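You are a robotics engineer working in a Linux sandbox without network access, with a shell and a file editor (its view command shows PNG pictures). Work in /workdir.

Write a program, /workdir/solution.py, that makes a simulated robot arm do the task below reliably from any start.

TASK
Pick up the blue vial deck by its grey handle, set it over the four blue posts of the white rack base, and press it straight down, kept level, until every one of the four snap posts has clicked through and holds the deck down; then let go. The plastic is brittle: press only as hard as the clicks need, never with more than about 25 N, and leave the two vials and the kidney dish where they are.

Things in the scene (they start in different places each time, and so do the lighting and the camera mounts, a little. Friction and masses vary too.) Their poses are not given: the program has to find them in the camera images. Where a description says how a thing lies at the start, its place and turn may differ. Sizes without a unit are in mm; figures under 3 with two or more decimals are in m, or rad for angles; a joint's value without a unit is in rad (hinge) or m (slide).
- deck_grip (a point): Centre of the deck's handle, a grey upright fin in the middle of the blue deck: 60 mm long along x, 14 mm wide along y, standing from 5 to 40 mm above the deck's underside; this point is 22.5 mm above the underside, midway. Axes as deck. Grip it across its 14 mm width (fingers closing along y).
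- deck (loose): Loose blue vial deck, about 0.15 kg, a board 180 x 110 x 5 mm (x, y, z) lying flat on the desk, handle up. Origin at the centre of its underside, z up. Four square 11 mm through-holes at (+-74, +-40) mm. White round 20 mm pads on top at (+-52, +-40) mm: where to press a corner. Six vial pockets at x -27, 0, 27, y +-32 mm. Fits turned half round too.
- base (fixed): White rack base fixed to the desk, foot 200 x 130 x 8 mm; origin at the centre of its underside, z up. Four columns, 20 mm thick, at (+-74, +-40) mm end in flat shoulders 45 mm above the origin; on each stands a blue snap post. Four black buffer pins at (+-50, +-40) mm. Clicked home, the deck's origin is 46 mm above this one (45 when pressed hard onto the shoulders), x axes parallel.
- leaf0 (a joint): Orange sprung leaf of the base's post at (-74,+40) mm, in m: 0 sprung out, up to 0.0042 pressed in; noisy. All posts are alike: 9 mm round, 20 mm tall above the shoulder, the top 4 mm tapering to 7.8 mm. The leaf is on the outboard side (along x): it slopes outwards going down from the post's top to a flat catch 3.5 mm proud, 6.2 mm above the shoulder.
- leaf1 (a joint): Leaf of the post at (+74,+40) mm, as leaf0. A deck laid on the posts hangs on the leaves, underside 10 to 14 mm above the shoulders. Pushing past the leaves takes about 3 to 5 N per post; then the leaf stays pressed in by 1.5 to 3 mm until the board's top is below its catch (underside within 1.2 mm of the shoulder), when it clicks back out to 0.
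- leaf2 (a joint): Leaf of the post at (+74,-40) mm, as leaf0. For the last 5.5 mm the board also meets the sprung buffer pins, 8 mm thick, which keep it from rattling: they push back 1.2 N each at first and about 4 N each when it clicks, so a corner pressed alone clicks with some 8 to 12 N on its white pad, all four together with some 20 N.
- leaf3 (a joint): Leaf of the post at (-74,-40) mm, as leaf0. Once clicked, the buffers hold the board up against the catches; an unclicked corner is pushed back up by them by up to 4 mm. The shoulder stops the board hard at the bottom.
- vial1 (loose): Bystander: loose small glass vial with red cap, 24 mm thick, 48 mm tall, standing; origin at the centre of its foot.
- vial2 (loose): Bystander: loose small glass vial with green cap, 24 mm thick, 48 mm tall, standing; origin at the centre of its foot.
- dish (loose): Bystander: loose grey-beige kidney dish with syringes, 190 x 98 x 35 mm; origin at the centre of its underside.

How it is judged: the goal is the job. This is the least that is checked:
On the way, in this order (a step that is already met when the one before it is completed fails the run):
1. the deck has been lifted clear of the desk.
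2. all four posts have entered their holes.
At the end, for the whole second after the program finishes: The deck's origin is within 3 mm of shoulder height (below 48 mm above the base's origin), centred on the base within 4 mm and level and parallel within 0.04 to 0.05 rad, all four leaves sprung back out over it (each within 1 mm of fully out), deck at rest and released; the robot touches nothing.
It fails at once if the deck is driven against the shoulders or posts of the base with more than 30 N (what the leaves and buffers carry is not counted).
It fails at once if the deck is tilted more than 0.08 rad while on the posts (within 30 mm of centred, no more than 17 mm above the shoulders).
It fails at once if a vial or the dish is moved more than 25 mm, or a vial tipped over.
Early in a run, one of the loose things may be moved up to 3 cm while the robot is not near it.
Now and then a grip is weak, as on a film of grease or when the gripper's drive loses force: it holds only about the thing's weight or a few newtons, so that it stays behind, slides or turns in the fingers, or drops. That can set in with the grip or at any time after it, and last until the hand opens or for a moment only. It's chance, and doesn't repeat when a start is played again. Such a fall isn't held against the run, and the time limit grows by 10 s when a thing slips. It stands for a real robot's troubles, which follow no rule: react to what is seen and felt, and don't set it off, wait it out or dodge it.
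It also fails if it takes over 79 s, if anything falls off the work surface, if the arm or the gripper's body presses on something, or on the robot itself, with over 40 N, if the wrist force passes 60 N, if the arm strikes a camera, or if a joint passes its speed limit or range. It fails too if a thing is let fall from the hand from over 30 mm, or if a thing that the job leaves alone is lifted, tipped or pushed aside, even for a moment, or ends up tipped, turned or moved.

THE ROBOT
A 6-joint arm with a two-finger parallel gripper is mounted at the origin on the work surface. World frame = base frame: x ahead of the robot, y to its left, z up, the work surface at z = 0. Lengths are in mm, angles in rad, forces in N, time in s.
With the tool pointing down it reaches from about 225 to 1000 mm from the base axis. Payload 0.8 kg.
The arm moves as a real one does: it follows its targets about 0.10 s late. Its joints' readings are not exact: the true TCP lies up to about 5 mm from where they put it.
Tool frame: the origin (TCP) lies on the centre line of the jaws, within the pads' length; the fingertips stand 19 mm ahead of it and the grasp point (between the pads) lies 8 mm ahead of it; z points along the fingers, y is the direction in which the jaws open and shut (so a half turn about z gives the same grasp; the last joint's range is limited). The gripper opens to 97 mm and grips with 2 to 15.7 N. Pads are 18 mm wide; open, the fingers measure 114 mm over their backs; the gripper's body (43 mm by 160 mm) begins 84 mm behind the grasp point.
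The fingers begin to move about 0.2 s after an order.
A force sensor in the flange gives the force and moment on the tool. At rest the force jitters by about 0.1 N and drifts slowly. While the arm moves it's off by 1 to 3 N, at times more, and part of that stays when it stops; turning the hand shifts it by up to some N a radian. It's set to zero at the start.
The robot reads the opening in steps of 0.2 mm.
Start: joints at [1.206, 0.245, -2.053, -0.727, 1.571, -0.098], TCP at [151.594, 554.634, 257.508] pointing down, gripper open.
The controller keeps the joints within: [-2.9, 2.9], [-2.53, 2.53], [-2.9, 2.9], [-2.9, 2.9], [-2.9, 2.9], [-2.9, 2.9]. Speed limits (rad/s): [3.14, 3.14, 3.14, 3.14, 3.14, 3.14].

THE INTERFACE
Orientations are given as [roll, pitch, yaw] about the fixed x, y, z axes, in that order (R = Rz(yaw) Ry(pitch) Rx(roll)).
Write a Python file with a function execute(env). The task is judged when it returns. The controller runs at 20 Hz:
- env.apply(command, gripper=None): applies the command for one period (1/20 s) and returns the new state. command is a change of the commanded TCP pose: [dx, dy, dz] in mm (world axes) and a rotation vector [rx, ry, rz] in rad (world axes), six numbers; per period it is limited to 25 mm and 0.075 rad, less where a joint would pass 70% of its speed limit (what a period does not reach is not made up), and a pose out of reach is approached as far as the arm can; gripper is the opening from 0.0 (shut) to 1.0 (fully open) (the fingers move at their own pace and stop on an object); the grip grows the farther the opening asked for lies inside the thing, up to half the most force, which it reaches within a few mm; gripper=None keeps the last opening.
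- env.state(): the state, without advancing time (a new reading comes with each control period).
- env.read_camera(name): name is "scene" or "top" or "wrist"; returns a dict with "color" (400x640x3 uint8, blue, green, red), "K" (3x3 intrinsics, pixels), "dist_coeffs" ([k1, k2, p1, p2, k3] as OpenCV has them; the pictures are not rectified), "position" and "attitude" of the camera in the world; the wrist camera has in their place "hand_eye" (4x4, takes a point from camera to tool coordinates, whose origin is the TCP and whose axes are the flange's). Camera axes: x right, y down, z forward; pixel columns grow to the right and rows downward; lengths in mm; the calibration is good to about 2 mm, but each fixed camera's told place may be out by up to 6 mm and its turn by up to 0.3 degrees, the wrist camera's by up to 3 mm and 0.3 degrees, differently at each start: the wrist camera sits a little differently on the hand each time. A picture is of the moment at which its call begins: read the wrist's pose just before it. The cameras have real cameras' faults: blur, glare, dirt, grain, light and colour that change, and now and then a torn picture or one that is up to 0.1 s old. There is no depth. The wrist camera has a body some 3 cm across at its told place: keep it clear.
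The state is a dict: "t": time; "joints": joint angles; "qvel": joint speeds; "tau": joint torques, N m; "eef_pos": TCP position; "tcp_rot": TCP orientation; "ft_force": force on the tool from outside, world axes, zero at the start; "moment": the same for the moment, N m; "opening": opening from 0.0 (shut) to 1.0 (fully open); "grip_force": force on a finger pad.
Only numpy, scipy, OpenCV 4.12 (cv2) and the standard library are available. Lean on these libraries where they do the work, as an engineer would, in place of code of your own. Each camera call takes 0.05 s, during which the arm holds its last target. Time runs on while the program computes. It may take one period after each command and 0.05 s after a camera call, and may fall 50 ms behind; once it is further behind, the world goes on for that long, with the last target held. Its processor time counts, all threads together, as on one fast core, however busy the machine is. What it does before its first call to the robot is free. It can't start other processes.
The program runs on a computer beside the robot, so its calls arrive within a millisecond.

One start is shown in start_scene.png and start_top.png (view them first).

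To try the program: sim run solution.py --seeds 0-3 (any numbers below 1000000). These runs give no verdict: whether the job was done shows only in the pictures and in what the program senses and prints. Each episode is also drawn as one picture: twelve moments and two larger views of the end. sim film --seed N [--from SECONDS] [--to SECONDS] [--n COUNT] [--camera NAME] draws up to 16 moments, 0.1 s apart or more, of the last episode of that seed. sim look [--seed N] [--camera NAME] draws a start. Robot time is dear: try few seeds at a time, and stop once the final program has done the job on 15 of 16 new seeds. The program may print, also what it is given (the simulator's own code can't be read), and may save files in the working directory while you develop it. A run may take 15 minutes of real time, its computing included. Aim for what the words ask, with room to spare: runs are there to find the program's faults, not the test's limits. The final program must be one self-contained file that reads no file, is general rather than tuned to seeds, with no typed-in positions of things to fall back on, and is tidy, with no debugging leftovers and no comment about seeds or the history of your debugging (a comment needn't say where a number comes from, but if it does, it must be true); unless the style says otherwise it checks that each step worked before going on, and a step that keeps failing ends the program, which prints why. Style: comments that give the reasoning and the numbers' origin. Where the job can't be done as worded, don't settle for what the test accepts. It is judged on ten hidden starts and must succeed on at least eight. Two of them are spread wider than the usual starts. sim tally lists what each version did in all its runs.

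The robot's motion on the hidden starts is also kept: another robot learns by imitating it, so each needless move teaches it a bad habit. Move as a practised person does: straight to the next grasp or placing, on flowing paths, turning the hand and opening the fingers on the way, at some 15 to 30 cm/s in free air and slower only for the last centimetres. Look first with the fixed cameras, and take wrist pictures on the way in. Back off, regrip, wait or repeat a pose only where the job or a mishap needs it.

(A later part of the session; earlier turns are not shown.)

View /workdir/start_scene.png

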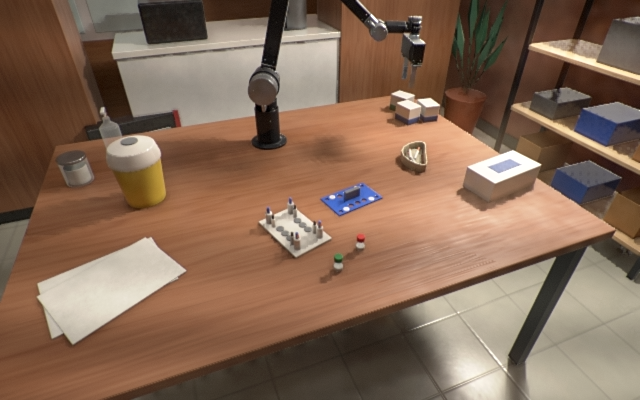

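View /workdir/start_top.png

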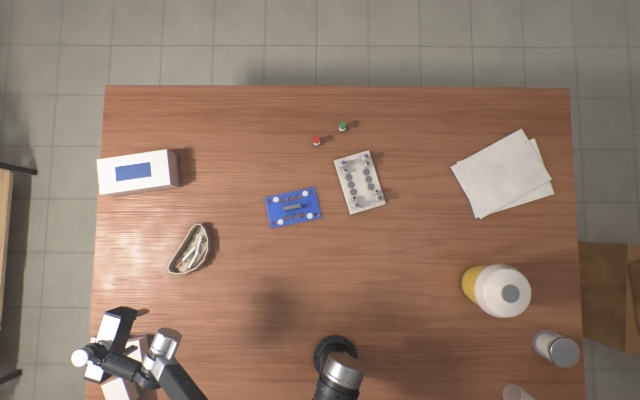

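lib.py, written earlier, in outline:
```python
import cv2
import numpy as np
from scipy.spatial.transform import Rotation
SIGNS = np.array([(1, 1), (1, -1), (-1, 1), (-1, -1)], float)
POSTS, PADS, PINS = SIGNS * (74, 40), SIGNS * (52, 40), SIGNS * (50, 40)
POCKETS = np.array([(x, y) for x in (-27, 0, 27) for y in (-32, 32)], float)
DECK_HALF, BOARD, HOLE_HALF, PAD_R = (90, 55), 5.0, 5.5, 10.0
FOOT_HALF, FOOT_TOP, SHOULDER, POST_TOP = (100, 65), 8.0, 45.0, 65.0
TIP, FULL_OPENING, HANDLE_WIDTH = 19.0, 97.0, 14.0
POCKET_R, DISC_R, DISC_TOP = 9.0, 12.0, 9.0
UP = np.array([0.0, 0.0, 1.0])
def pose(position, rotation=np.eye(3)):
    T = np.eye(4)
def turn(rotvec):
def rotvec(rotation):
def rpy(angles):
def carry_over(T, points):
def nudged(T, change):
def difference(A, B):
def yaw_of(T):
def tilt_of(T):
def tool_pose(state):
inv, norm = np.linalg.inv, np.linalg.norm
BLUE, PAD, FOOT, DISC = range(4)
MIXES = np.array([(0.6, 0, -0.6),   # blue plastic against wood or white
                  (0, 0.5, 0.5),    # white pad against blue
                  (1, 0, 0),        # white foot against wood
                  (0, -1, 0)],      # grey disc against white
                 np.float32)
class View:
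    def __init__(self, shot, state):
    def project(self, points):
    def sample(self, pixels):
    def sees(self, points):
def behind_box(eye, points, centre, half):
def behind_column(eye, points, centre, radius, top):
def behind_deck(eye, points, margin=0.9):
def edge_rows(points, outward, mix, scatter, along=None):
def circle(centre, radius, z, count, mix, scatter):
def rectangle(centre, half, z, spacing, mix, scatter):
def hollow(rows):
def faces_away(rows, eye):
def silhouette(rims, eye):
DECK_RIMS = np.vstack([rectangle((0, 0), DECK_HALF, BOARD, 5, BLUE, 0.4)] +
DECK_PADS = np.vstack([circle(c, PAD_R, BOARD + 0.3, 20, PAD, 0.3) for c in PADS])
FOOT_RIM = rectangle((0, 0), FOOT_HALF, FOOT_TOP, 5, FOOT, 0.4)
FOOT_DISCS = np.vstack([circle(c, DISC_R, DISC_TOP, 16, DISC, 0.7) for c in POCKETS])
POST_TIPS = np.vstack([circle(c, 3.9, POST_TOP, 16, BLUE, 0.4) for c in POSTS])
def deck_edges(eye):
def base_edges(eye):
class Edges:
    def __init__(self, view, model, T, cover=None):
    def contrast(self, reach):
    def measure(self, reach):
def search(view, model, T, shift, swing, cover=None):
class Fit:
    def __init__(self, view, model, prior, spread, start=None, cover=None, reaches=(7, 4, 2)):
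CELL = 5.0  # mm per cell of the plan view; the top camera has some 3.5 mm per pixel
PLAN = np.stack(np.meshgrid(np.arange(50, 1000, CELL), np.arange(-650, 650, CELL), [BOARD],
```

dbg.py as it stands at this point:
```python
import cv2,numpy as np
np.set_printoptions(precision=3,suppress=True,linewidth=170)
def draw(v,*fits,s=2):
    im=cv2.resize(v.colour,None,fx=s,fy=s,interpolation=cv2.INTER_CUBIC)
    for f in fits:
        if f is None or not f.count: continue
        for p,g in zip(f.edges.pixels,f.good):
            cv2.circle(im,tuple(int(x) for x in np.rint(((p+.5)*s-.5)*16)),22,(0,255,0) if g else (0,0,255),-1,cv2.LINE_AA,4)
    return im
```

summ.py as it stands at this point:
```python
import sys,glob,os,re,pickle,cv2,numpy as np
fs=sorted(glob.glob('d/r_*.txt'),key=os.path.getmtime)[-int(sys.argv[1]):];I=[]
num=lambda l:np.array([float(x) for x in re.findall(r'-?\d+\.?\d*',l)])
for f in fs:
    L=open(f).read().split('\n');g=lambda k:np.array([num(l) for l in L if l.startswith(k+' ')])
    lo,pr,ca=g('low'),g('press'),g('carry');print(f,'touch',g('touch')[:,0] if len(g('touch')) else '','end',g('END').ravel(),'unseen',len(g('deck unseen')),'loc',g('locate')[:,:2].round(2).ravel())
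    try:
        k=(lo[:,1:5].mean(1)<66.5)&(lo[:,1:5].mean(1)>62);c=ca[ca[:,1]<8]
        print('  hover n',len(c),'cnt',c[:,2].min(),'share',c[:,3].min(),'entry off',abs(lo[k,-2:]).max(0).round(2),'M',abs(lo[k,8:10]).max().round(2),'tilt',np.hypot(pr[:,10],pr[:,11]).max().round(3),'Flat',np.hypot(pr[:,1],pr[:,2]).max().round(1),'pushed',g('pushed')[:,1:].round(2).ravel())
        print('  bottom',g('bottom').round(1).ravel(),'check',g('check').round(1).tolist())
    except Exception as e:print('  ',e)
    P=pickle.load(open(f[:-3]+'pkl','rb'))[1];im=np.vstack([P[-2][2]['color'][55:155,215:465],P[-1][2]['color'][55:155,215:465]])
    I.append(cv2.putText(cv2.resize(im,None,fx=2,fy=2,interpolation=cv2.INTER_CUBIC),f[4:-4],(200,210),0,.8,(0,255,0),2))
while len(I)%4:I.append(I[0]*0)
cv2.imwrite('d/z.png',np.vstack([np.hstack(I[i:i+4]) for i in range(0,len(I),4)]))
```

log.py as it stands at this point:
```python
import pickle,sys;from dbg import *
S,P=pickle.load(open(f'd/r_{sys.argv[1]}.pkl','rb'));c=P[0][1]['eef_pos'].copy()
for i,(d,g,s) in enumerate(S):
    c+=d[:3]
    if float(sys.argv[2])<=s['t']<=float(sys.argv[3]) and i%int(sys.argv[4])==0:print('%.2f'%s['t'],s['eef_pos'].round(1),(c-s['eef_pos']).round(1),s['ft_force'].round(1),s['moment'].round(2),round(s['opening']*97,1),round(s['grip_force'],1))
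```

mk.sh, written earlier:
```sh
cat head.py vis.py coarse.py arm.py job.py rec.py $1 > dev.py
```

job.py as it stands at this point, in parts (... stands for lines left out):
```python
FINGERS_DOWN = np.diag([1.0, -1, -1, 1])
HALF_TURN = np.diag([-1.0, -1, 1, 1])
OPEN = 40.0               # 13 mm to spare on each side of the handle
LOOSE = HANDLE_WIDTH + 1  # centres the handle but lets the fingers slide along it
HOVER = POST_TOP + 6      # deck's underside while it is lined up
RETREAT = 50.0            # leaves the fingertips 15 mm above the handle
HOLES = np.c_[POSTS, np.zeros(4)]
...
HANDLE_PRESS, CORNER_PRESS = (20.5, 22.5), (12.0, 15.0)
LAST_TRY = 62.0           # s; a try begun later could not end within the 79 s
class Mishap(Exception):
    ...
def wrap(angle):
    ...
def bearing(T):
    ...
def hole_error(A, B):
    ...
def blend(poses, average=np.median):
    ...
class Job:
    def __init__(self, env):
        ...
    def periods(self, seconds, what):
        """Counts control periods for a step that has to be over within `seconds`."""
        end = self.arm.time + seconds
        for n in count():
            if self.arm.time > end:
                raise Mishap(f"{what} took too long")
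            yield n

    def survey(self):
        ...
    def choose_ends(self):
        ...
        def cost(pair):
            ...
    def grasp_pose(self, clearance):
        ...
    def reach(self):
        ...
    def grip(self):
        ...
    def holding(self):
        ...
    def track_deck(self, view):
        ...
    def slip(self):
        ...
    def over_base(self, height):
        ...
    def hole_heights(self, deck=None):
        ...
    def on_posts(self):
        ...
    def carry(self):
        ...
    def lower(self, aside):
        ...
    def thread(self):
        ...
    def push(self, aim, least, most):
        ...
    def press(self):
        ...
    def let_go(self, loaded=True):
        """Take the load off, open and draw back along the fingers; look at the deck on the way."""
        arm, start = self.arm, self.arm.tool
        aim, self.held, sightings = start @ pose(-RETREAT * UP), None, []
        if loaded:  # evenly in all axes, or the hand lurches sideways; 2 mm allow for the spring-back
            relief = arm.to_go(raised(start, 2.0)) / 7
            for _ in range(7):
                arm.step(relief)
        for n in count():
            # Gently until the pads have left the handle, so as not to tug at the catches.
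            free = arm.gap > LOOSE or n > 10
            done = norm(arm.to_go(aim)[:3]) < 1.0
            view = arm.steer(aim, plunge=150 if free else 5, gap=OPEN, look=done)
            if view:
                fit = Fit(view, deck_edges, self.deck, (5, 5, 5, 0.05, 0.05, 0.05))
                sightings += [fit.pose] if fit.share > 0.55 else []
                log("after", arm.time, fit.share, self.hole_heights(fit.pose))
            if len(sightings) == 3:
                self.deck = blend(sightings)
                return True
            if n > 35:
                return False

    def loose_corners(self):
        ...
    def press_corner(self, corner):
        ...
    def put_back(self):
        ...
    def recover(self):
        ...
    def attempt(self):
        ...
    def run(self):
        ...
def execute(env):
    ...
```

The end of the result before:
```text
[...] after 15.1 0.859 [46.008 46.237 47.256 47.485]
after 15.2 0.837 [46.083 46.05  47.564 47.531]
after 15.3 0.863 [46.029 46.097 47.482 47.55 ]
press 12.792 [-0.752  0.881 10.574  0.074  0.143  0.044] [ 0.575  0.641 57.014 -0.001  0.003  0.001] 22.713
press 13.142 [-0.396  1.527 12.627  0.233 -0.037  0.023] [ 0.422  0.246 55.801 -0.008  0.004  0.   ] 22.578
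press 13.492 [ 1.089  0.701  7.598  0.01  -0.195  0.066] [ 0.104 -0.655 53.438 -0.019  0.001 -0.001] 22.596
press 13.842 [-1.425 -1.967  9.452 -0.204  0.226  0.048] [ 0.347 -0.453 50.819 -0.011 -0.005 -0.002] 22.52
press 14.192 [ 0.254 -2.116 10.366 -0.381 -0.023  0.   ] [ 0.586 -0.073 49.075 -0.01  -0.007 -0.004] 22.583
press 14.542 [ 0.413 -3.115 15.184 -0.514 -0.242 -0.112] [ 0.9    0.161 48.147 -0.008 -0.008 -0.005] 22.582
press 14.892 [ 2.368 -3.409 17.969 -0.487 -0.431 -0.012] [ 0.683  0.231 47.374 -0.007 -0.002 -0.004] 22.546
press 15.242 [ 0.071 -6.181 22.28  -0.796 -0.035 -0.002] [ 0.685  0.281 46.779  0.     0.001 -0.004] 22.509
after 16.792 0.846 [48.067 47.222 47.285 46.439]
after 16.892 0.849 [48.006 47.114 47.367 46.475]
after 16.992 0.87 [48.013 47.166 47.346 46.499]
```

```bash
cd /workdir; grep ^carry d/r_27290.txt; python3 - <<'E'
import cv2,glob,pickle,numpy as np
a=cv2.imread(glob.glob('pics/film_*_5.png')[0])[675:875,180:460]
b=pickle.load(open('d/r_27290.pkl','rb'))[1][-1][2]['color'][0:200,200:480]
c=cv2.imread('pics/film_18_8.png')[675:875,180:460]
cv2.imwrite('d/z.png',cv2.resize((255*(np.vstack([a[70:180],b[70:180],c[70:180]])/255.)**.6).astype('u1'),None,fx=4,fy=4,interpolation=cv2.INTER_CUBIC))
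E
```

View /workdir/d/z.png

```text
carry 7.3 175.1 128 0.663 [584.114 120.094   1.407] [-0.009  0.013] -0.16 0.087 0.007 8.898
carry 7.5 120.5 132 0.82 [584.365 119.453   2.364] [-0.015  0.006] -0.164 0.05 0.007 8.897
carry 7.7 66.4 95 0.798 [584.359 119.94    2.042] [-0.008  0.011] -0.157 0.176 0.009 8.897
carry 7.9 24.4 50 0.893 [584.401 120.136   2.558] [-0.006  0.009] -0.159 0.155 0.006 8.908
carry 8.1 3.4 43 0.956 [585.498 124.39    0.09 ] [-0.005  0.013] -0.168 0.109 0.003 8.908
carry 8.3 0.6 55 0.948 [584.295 120.744   3.054] [-0.006  0.011] -0.171 0.13 0.002 8.909
carry 8.5 0.4 53 0.93 [584.244 120.712   2.92 ] [-0.006  0.012] -0.171 0.145 0.002 8.911
```

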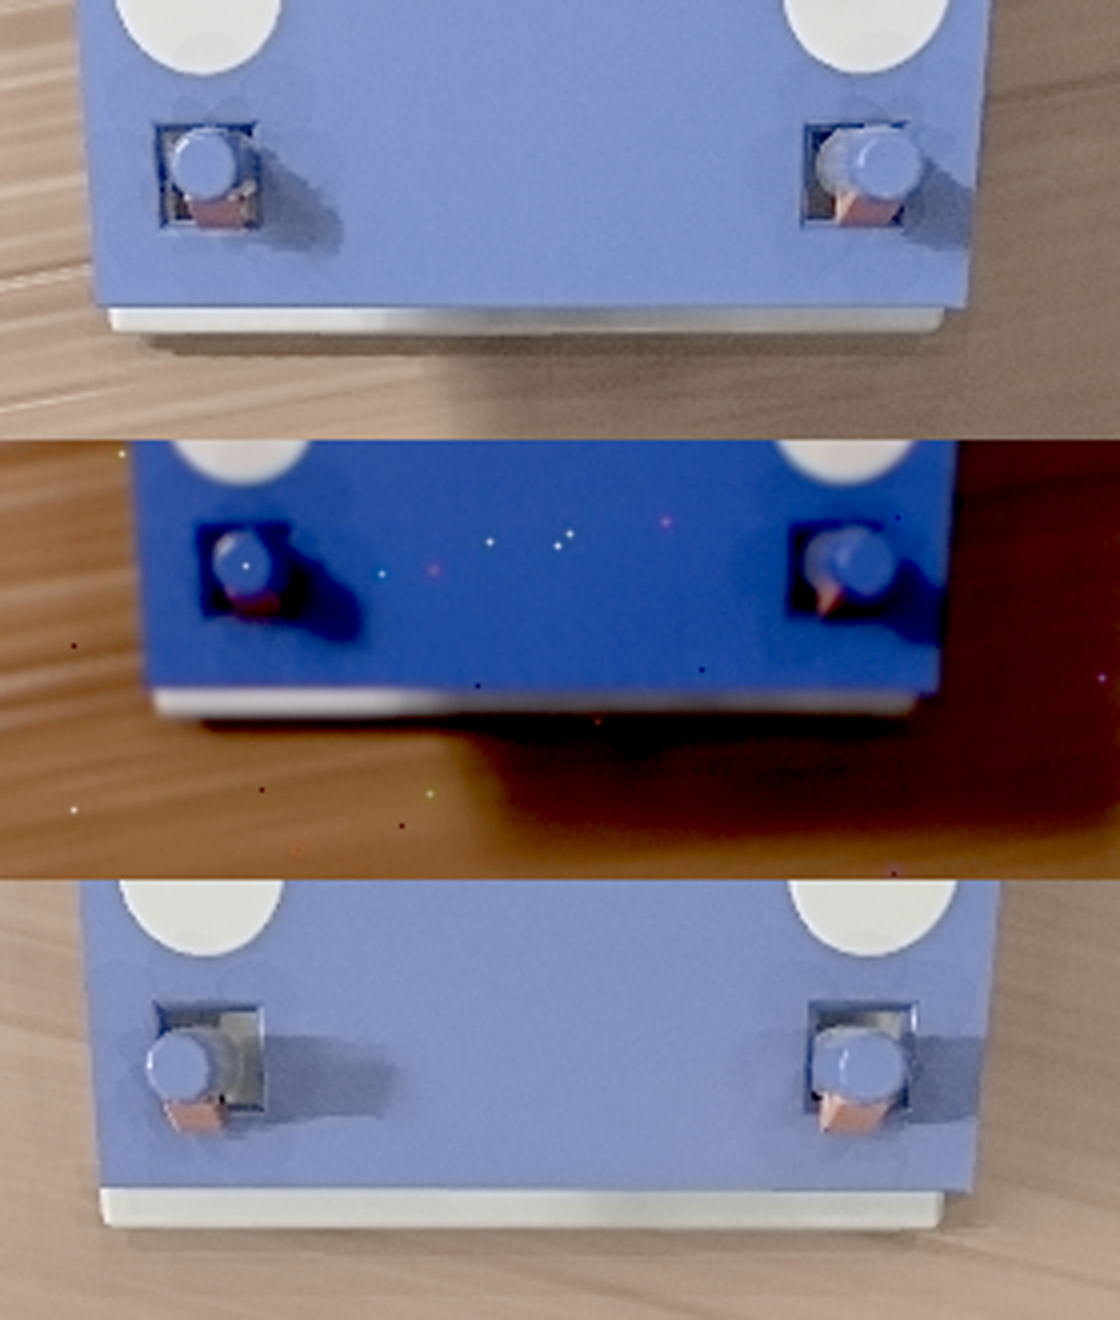

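```bash
cd /workdir; cat > leaf.py <<'E'


def overhang(view, deck, corner):
    """How far (mm) a leaf reaches out over the board, seen from roughly above its post.

    Going outward along the leaf, blueness jumps where the leaf ends, also in shadow.
    """
    out = np.arange(-1.5, 5.5, 0.1)
    x, y = np.meshgrid(POSTS[0, 0] + HOLE_HALF + out, POSTS[0, 1] + np.linspace(-1.2, 1.2, 5))
    strip = np.dstack([x * SIGNS[corner, 0], y * SIGNS[corner, 1], np.full(x.shape, BOARD)])
    blueness = (view.sample(view.project(carry_over(deck, strip))) @ MIXES[BLUE]).mean(0)
    rise = np.gradient(blueness)
    return np.average(out, weights=np.maximum(rise - 0.6 * rise.max(), 1e-9))
E
cat vis.py coarse.py leaf.py > lib.py; cat > t3.py <<'E'
from lib import *;from dbg import *;import pickle,glob,os
I=[]
for fn in sorted(glob.glob('d/r_*.pkl'),key=os.path.getmtime):
    if '33916' in fn:continue
    P=pickle.load(open(fn,'rb'))[1];o=[];J=[]
    T=tool_pose(P[-2][1])@pose([0,0,73])@np.diag([1.,-1,-1,1])
    for k in (-4,-3,-2,-1):
        v=View(P[k][2],P[k][1]);f=Fit(v,deck_edges,T,(5,5,5,.02,.02,.05),search(v,deck_edges,T,8,0));T=f.pose
        for c in ((0,1) if k<-1 else (2,3)):
            o.append(overhang(v,T,c))
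            if k>-3:
                y,x=np.meshgrid(np.arange(32,48,.1),np.arange(86,68,-.1));im=v.sample(v.project(carry_over(T,np.dstack([x*SIGNS[c,0],y*SIGNS[c,1],x*0+5]))))
                im=255*(im/255)**.7;im[65,::4]=255;im[int(65-o[-1]*10),60:100]=(0,255,0);J.append(im)
    print(fn,np.round(o,2),round(f.share,2));I.append(np.vstack(J))
cv2.imwrite('d/z.png',np.hstack(I))
E
python3 t3.py
```

View /workdir/d/z.png

```text
d/r_40869.pkl [1.94 1.74 1.92 1.73 1.92 1.71 3.22 3.02] 0.88
d/r_18069.pkl [1.02 0.83 1.09 0.88 1.05 0.84 3.77 3.89] 0.85
d/r_15521.pkl [1.26 1.24 1.21 1.2  1.25 1.21 3.88 3.77] 0.85
d/r_26787.pkl [2.83 2.66 2.94 2.57 2.71 2.67 2.26 2.26] 0.85
d/r_54165.pkl [1.99 1.72 1.75 1.59 1.79 1.51 3.42 3.49] 0.84
d/r_23371.pkl [1.71 1.22 1.71 1.15 1.65 1.15 3.36 3.52] 0.87
d/r_53288.pkl [3.08 2.92 3.07 2.78 3.02 2.8  1.92 2.03] 0.86
d/r_26775.pkl [1.24 1.13 1.29 1.14 1.27 1.11 4.01 4.16] 0.89
d/r_27290.pkl [3.91 3.82 3.92 3.79 3.92 3.81 1.02 1.12] 0.8
d/r_14616.pkl [1.44 1.27 1.39 1.25 1.37 1.25 3.43 3.34] 0.85
d/r_46837.pkl [1.61 1.42 1.56 1.39 1.57 1.43 3.58 3.37] 0.85
[ WARN:0@2.532] global loadsave.cpp:1063 imwrite_ Unsupported depth image for selected encoder is fallbacked to CV_8U.
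```

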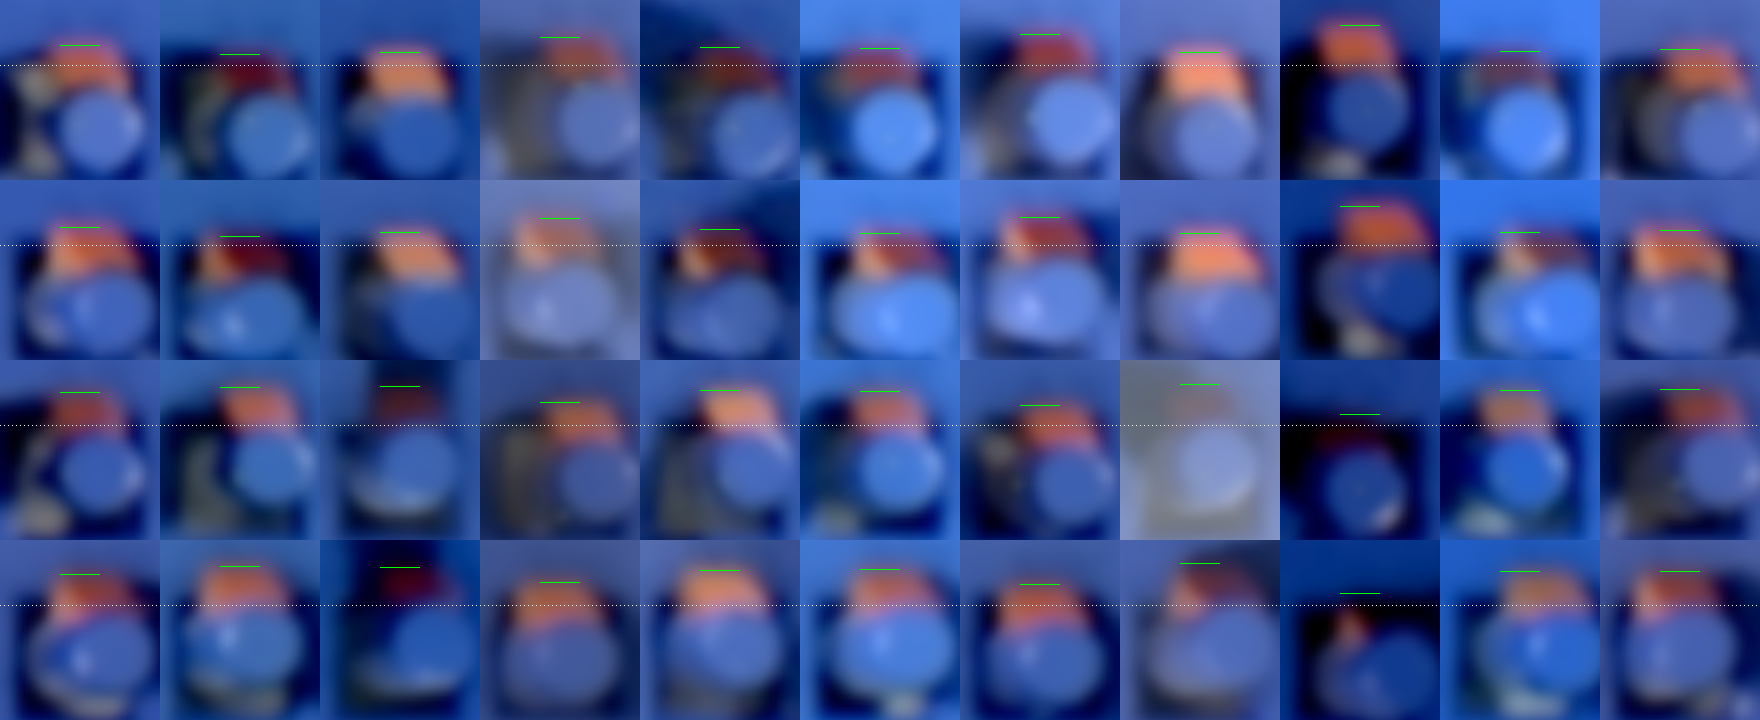

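```bash
cd /workdir; python3 - <<'E'
s=open('job.py').read()
a=s.index("        if loaded:  # evenly");b=s.index("        for n in count():\n            # Gently")
s=s[:a]+'''        if loaded:
            # The sideways part of the command goes with the load, or the hand lurches. Joint
            # friction keeps the load on until the command is some mm above the hand.
            relief = arm.to_go(start) * (1, 1, 0, 1, 1, 1) / 8
            for n in range(25):
                if (arm.load() - self.zero)[2] < 9:  # the rest goes within the arm's lag
                    break
                arm.step(relief * (n < 8) + (0, 0, 0.9, 0, 0, 0))
'''+s[b:]
open('job.py','w').write(s)
E
cat > f_under.py <<'E'
class Stop(Exception):pass
_p=Job.push;_t=Job.track_deck;_on=[0]
def _track(s,v):
    r=_t(s,v)
    if _on[0]==1 and s.hole_heights().mean()<49.2:raise Stop
    return r
def _push(s,*a):
    _on[0]+=1
    try:return _p(s,*a)
    except Stop:pass
    finally:_on[0]+=1
Job.push=_push;Job.track_deck=_track
E
sh mk.sh f_under.py; echo '_l=Job.loose_corners
Job.loose_corners=lambda s:print(_l(s)) or []' >> dev.py; sim run dev.py --seeds 3,5 | grep -v drawn; python3 summ.py 2; python3 t3.py 2>&1| tail -3; t=$(grep pushed d/r_27290.txt|cut -d' ' -f2); python3 log.py 27290 13.2 15 1
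```

View /workdir/d/z.png

```text
seed 3: ran (15.92 s, 0.23 s of it while the program computed)
  peaks (forces smoothed over 0.04 s; joint_speed as a share of its limit): {'wrist_N': 13.29, 'joint_speed': 0.26}
  printed:
    [np.int64(3), np.int64(2)]
    Done: the deck is held down at all four posts.
    /workdir/d/r_40869.pkl
seed 5: ran (16.47 s, 0.22 s of it while the program computed)
  peaks (forces smoothed over 0.04 s; joint_speed as a share of its limit): {'wrist_N': 16.31, 'joint_speed': 0.21}
  printed:
    [np.int64(2), np.int64(3)]
    Done: the deck is held down at all four posts.
    /workdir/d/r_27290.pkl
2 run
d/r_40869.txt touch [5.275] end [13.375] unseen 0 loc [0.93 0.98 0.89 0.98]
   too many indices for array: array is 1-dimensional, but 2 were indexed
d/r_27290.txt touch [5.667] end [13.917] unseen 0 loc [0.93 0.98 0.92 1.  ]
   too many indices for array: array is 1-dimensional, but 2 were indexed
d/r_46837.pkl [1.61 1.42 1.56 1.39 1.57 1.43 3.58 3.37] 0.85
d/r_40869.pkl [3.85 3.66 3.81 3.63 3.82 3.68 0.69 0.44] 0.84
d/r_27290.pkl [3.89 3.85 3.84 3.85 3.86 3.85 0.54 0.53] 0.83
13.22 [580.9 122.8  84. ] [ 3.  -0.1 15.6] [ 5.1 -2.7 -1.7] [-0.17 -0.37 -0.16] 38.8 0.0
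13.27 [580.5 122.7  90.3] [ 3.5  0.1 15.7] [ 4.6 -2.  -1.9] [-0.19 -0.36 -0.15] 39.5 0.0
13.32 [580.3 122.7  97.6] [ 3.7  0.1 13.9] [ 5.8 -1.6 -1.1] [-0.14 -0.36 -0.17] 39.9 0.0
13.37 [581.  122.8 105.2] [ 3.   0.1 11.1] [ 5.2 -1.7 -0.2] [-0.17 -0.35 -0.15] 39.9 0.0
13.42 [582.  122.9 112. ] [2.  0.  7.9] [ 5.3 -2.9  0.2] [-0.19 -0.35 -0.15] 39.9 0.0
13.47 [582.9 123.  117.6] [ 1.1 -0.1  4.7] [ 5.3 -2.4  0.9] [-0.15 -0.35 -0.15] 39.9 0.0
13.52 [583.5 123.1 121.5] [ 0.5 -0.1  2.3] [ 5.1 -2.6  0.3] [-0.16 -0.34 -0.15] 39.9 0.0
13.57 [583.8 123.1 124. ] [ 0.2 -0.2  0.8] [ 4.9 -2.4  1. ] [-0.16 -0.35 -0.16] 39.9 0.0
13.62 [583.8 123.3 125.2] [ 0.2 -0.4 -0. ] [ 5.4 -2.3 -0.1] [-0.17 -0.35 -0.15] 39.9 0.0
13.67 [583.7 123.5 125.8] [ 0.2 -0.6 -0.3] [ 5.5 -2.7 -0.2] [-0.18 -0.35 -0.15] 39.9 0.0
13.77 [583.6 123.5 125.9] [ 0.3 -0.8 -0.5] [ 5.5 -2.7 -0.5] [-0.18 -0.35 -0.15] 39.9 0.0
13.87 [583.6 123.5 125.9] [ 0.2 -0.9 -0.6] [ 5.8 -2.6 -0.4] [-0.18 -0.36 -0.16] 39.9 0.0
13.97 [583.7 123.5 126. ] [-1.7 -0.6 -0.7] [ 5.5 -2.6  0.1] [-0.17 -0.35 -0.16] 39.9 0.0
14.02 [583.7 123.5 126.1] [-5.4  0.1 -0.8] [ 5.7 -2.8 -0.6] [-0.17 -0.34 -0.16] 39.9 0.0
14.07 [583.5 124.  127.1] [-10.8   0.6  -1.9] [ 5.9 -3.1 -0.9] [-0.2  -0.39 -0.15] 39.9 0.0
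14.12 [580.9 124.7 127.9] [-15.6   1.1  -2.8] [ 5.6 -1.7  1. ] [-0.15 -0.4  -0.16] 39.9 0.0
14.17 [574.9 125.7 127.9] [-18.8   1.7  -2.8] [ 5.  -2.   0.8] [-0.15 -0.39 -0.17] 39.9 0.0
14.22 [566.4 127.  127.5] [-21.4   2.4  -2.4] [ 5.4 -1.5  0.3] [-0.14 -0.38 -0.18] 39.9 0.0
14.27 [556.6 128.6 127.2] [-24.5   2.9  -2.2] [ 6.4 -2.3 -0.7] [-0.13 -0.4  -0.18] 39.9 0.0
14.32 [545.2 130.6 127.2] [-26.4   3.2  -2.2] [ 6.7 -2.8  0.7] [-0.17 -0.36 -0.15] 39.9 0.0
14.37 [532.5 132.8 127.1] [-26.5   3.2  -2.2] [ 6.3 -2.9 -0.4] [-0.13 -0.36 -0.17] 39.9 0.0
14.42 [519.4 135.1 127. ] [-25.2   3.   -2.2] [ 7.5 -2.6  0.3] [-0.16 -0.35 -0.17] 39.9 0.0
14.47 [506.8 137.3 127. ] [-23.3   2.6  -2.2] [ 6.1 -2.6 -0.2] [-0.15 -0.34 -0.17] 39.9 0.0
14.52 [495.1 139.3 126.9] [-21.2   2.3  -2.2] [ 4.7 -1.4  0.6] [-0.11 -0.3  -0.16] 39.9 0.0
14.57 [484.5 141.2 126.9] [-19.3   1.9  -2.2] [ 6.  -2.5  0.2] [-0.13 -0.32 -0.16] 39.9 0.0
14.62 [474.9 142.8 126.9] [-17.3   1.5  -2.2] [ 6.  -2.4  0.8] [-0.13 -0.33 -0.17] 39.9 0.0
14.67 [466.5 144.3 126.9] [-15.4   1.2  -2.2] [ 5.  -2.3  0.1] [-0.16 -0.31 -0.14] 39.9 0.0
14.72 [459.  145.6 126.8] [-13.3   0.8  -2.2] [ 5.9 -1.5  0.5] [-0.14 -0.29 -0.15] 39.9 0.0
14.77 [452.7 146.7 126.8] [-10.5   0.4  -2.2] [ 5.2 -2.   0.8] [-0.13 -0.29 -0.14] 39.9 0.0
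14.82 [447.4 147.5 126.6] [-7.5 -0.1 -2. ] [ 5.  -3.   0.3] [-0.11 -0.29 -0.16] 39.9 0.0
14.87 [443.6 148.  126.3] [-5.1 -0.3 -1.7] [ 5.5 -2.6  0.6] [-0.11 -0.32 -0.17] 39.9 0.0
14.92 [441.1 148.3 126.1] [-3.5 -0.5 -1.5] [ 5.8 -2.7  0. ] [-0.16 -0.33 -0.15] 39.9 0.0
14.97 [439.6 148.5 125.9] [-2.6 -0.6 -1.4] [ 5.4 -2.2  0.4] [-0.13 -0.31 -0.15] 39.9 0.0
```

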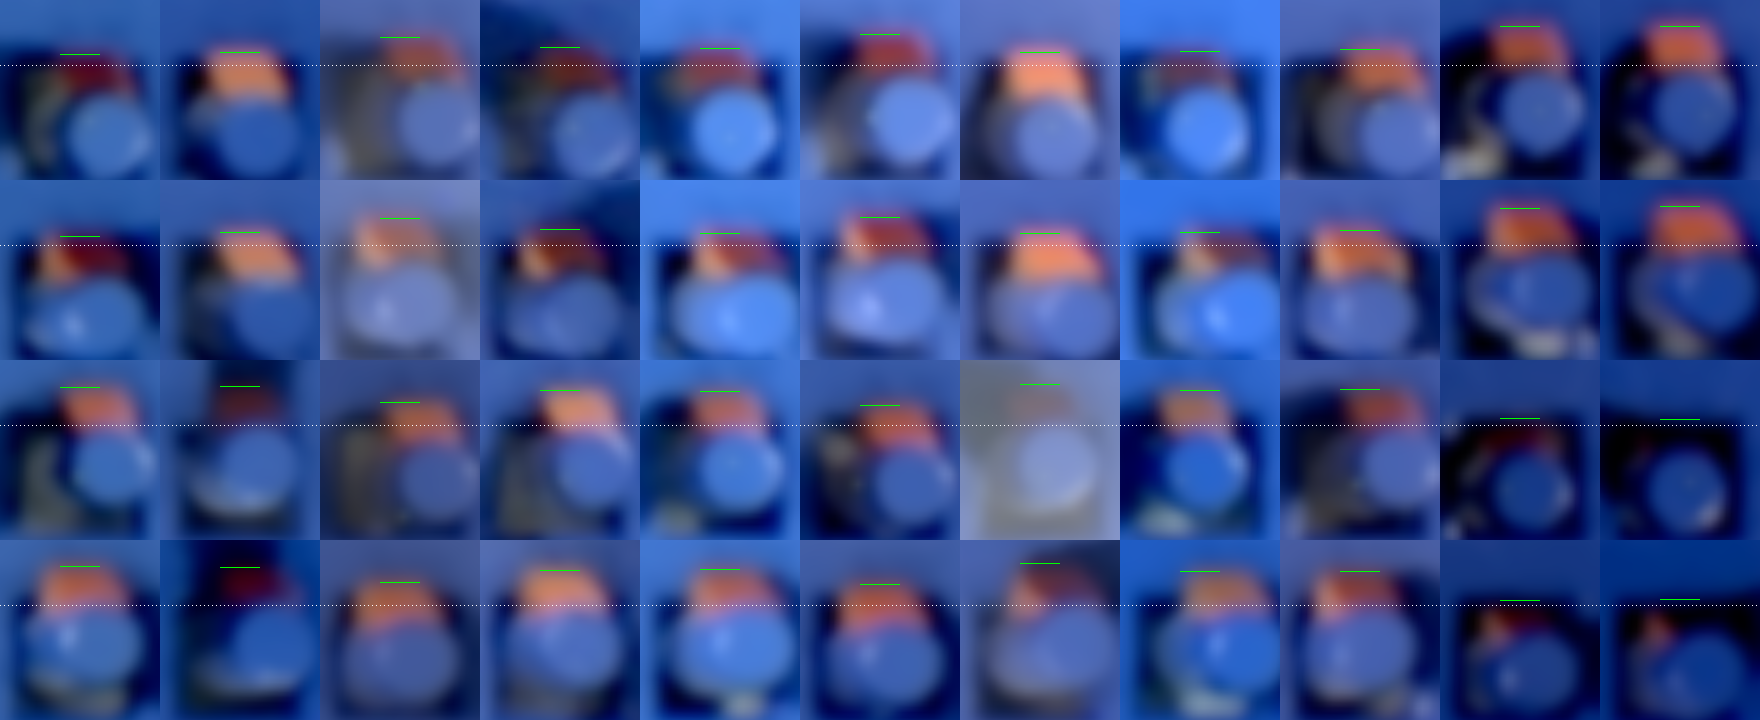

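```bash
cd /workdir; grep -hE '^(bottom|check)' d/r_40869.txt d/r_27290.txt; python3 log.py 27290 12.1 13.2 1; ls -tr pics/film*; python3 - <<'E'
import cv2,glob,os,numpy as np
f5=sorted(glob.glob('pics/film_*_5.png'),key=os.path.getmtime);f3=sorted(glob.glob('pics/film_*_3.png'),key=os.path.getmtime)
I=[cv2.imread(f)[745:855,180:460] for f in (f5[0],f5[-1],f3[-1])]
cv2.imwrite('d/m.png',cv2.resize((255*(np.vstack(I)/255.)**.6).astype('u1'),None,fx=5,fy=5,interpolation=cv2.INTER_CUBIC))
E
```

View /workdir/d/m.png

```text
bottom [45.869 45.658 49.094 48.883] 14.024
check [46.789 46.894 50.837 50.942] [0.92  1.235 1.743 2.059]
bottom [45.269 45.973 48.084 48.788] 15.596
check [47.07  46.5   51.232 50.663] [1.801 0.528 3.149 1.875]
12.12 [583.4 122.   74.9] [-1.3 -2.2 -3.8] [-0.2 -1.9 14.1] [ 0.05  0.75 -0.13] 14.0 11.6
12.37 [583.4 122.   74.4] [-1.1 -1.9 -2.4] [-1.3 -1.5 14.7] [ 0.15  0.89 -0.1 ] 14.0 11.9
12.42 [583.4 122.1  74.5] [-0.9 -1.5 -1.5] [-0.7 -2.2 14.5] [-0.02  0.82 -0.12] 14.0 11.8
12.47 [583.4 122.1  74.5] [-0.7 -1.2 -0.6] [-0.2 -2.7 13.9] [-0.17  0.72 -0.14] 14.0 11.7
12.52 [583.4 122.1  74.5] [-0.5 -0.9  0.3] [-0.4 -3.6 13.8] [-0.29  0.69 -0.13] 14.0 11.7
12.57 [583.4 122.1  74.5] [-0.3 -0.5  1.2] [-0.3 -4.  14. ] [-0.38  0.68 -0.11] 14.0 11.7
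12.62 [583.3 122.2  74.3] [-0.  -0.3  2.2] [ 1.9 -3.3 10.8] [-0.24  0.33 -0.12] 14.0 11.1
12.67 [583.1 122.3  74.3] [ 0.3 -0.   3.2] [ 2.  -4.2 11.5] [-0.34  0.19 -0.13] 14.0 11.0
12.72 [583.  122.4  74.3] [0.6 0.3 4.1] [ 4.  -3.7  8.3] [-0.31 -0.19 -0.12] 14.0 10.5
12.77 [582.9 122.4  74.4] [0.7 0.3 4.8] [ 8.5 -3.7  2.2] [-0.17 -1.04 -0.11] 14.0 9.6
12.82 [582.8 122.4  74.5] [0.8 0.3 4.9] [14.4 -2.9 -4. ] [-0.09 -2.1  -0.12] 14.0 8.7
12.87 [582.7 122.4  74.7] [1.  0.3 5. ] [17.6 -3.  -8. ] [-0.08 -2.61 -0.14] 14.0 8.8
12.92 [582.6 122.4  74.8] [1.1 0.2 5.2] [18.2 -2.9 -9. ] [-0.03 -2.77 -0.13] 14.0 8.7
12.97 [582.7 122.3  75.4] [1.1 0.3 4.9] [12.3 -5.1 -0.5] [-0.31 -1.54 -0.07] 14.2 11.2
13.02 [582.2 122.3  75.7] [1.6 0.3 4.8] [ 5.4 -4.8  2.3] [-0.53 -0.36 -0.14] 17.3 1.1
13.07 [581.9 122.6  76. ] [2.  0.  6.6] [ 5.6 -3.6  0.4] [-0.3  -0.34 -0.15] 23.4 0.3
13.12 [581.6 122.8  77. ] [ 2.3 -0.2  9.6] [ 5.5 -2.5 -1.5] [-0.2  -0.35 -0.15] 30.3 0.0
13.17 [581.3 122.8  79.6] [ 2.6 -0.2 12.9] [ 5.2 -1.9 -1.6] [-0.16 -0.36 -0.16] 36.3 0.0
pics/film_3_0.png
pics/film_5_0.png
pics/film_5_1.png
pics/film_7_1.png
pics/film_7_2.png
pics/film_11_1.png
pics/film_11_2.png
pics/film_11_3.png
pics/film_11_4.png
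pics/film_15_6.png
pics/film_15_9.png
pics/film_15_10.png
pics/film_15_11.png
pics/film_16_5.png
pics/film_17_7.png
pics/film_18_8.png
pics/film_20_3.png
pics/film_20_5.png
```

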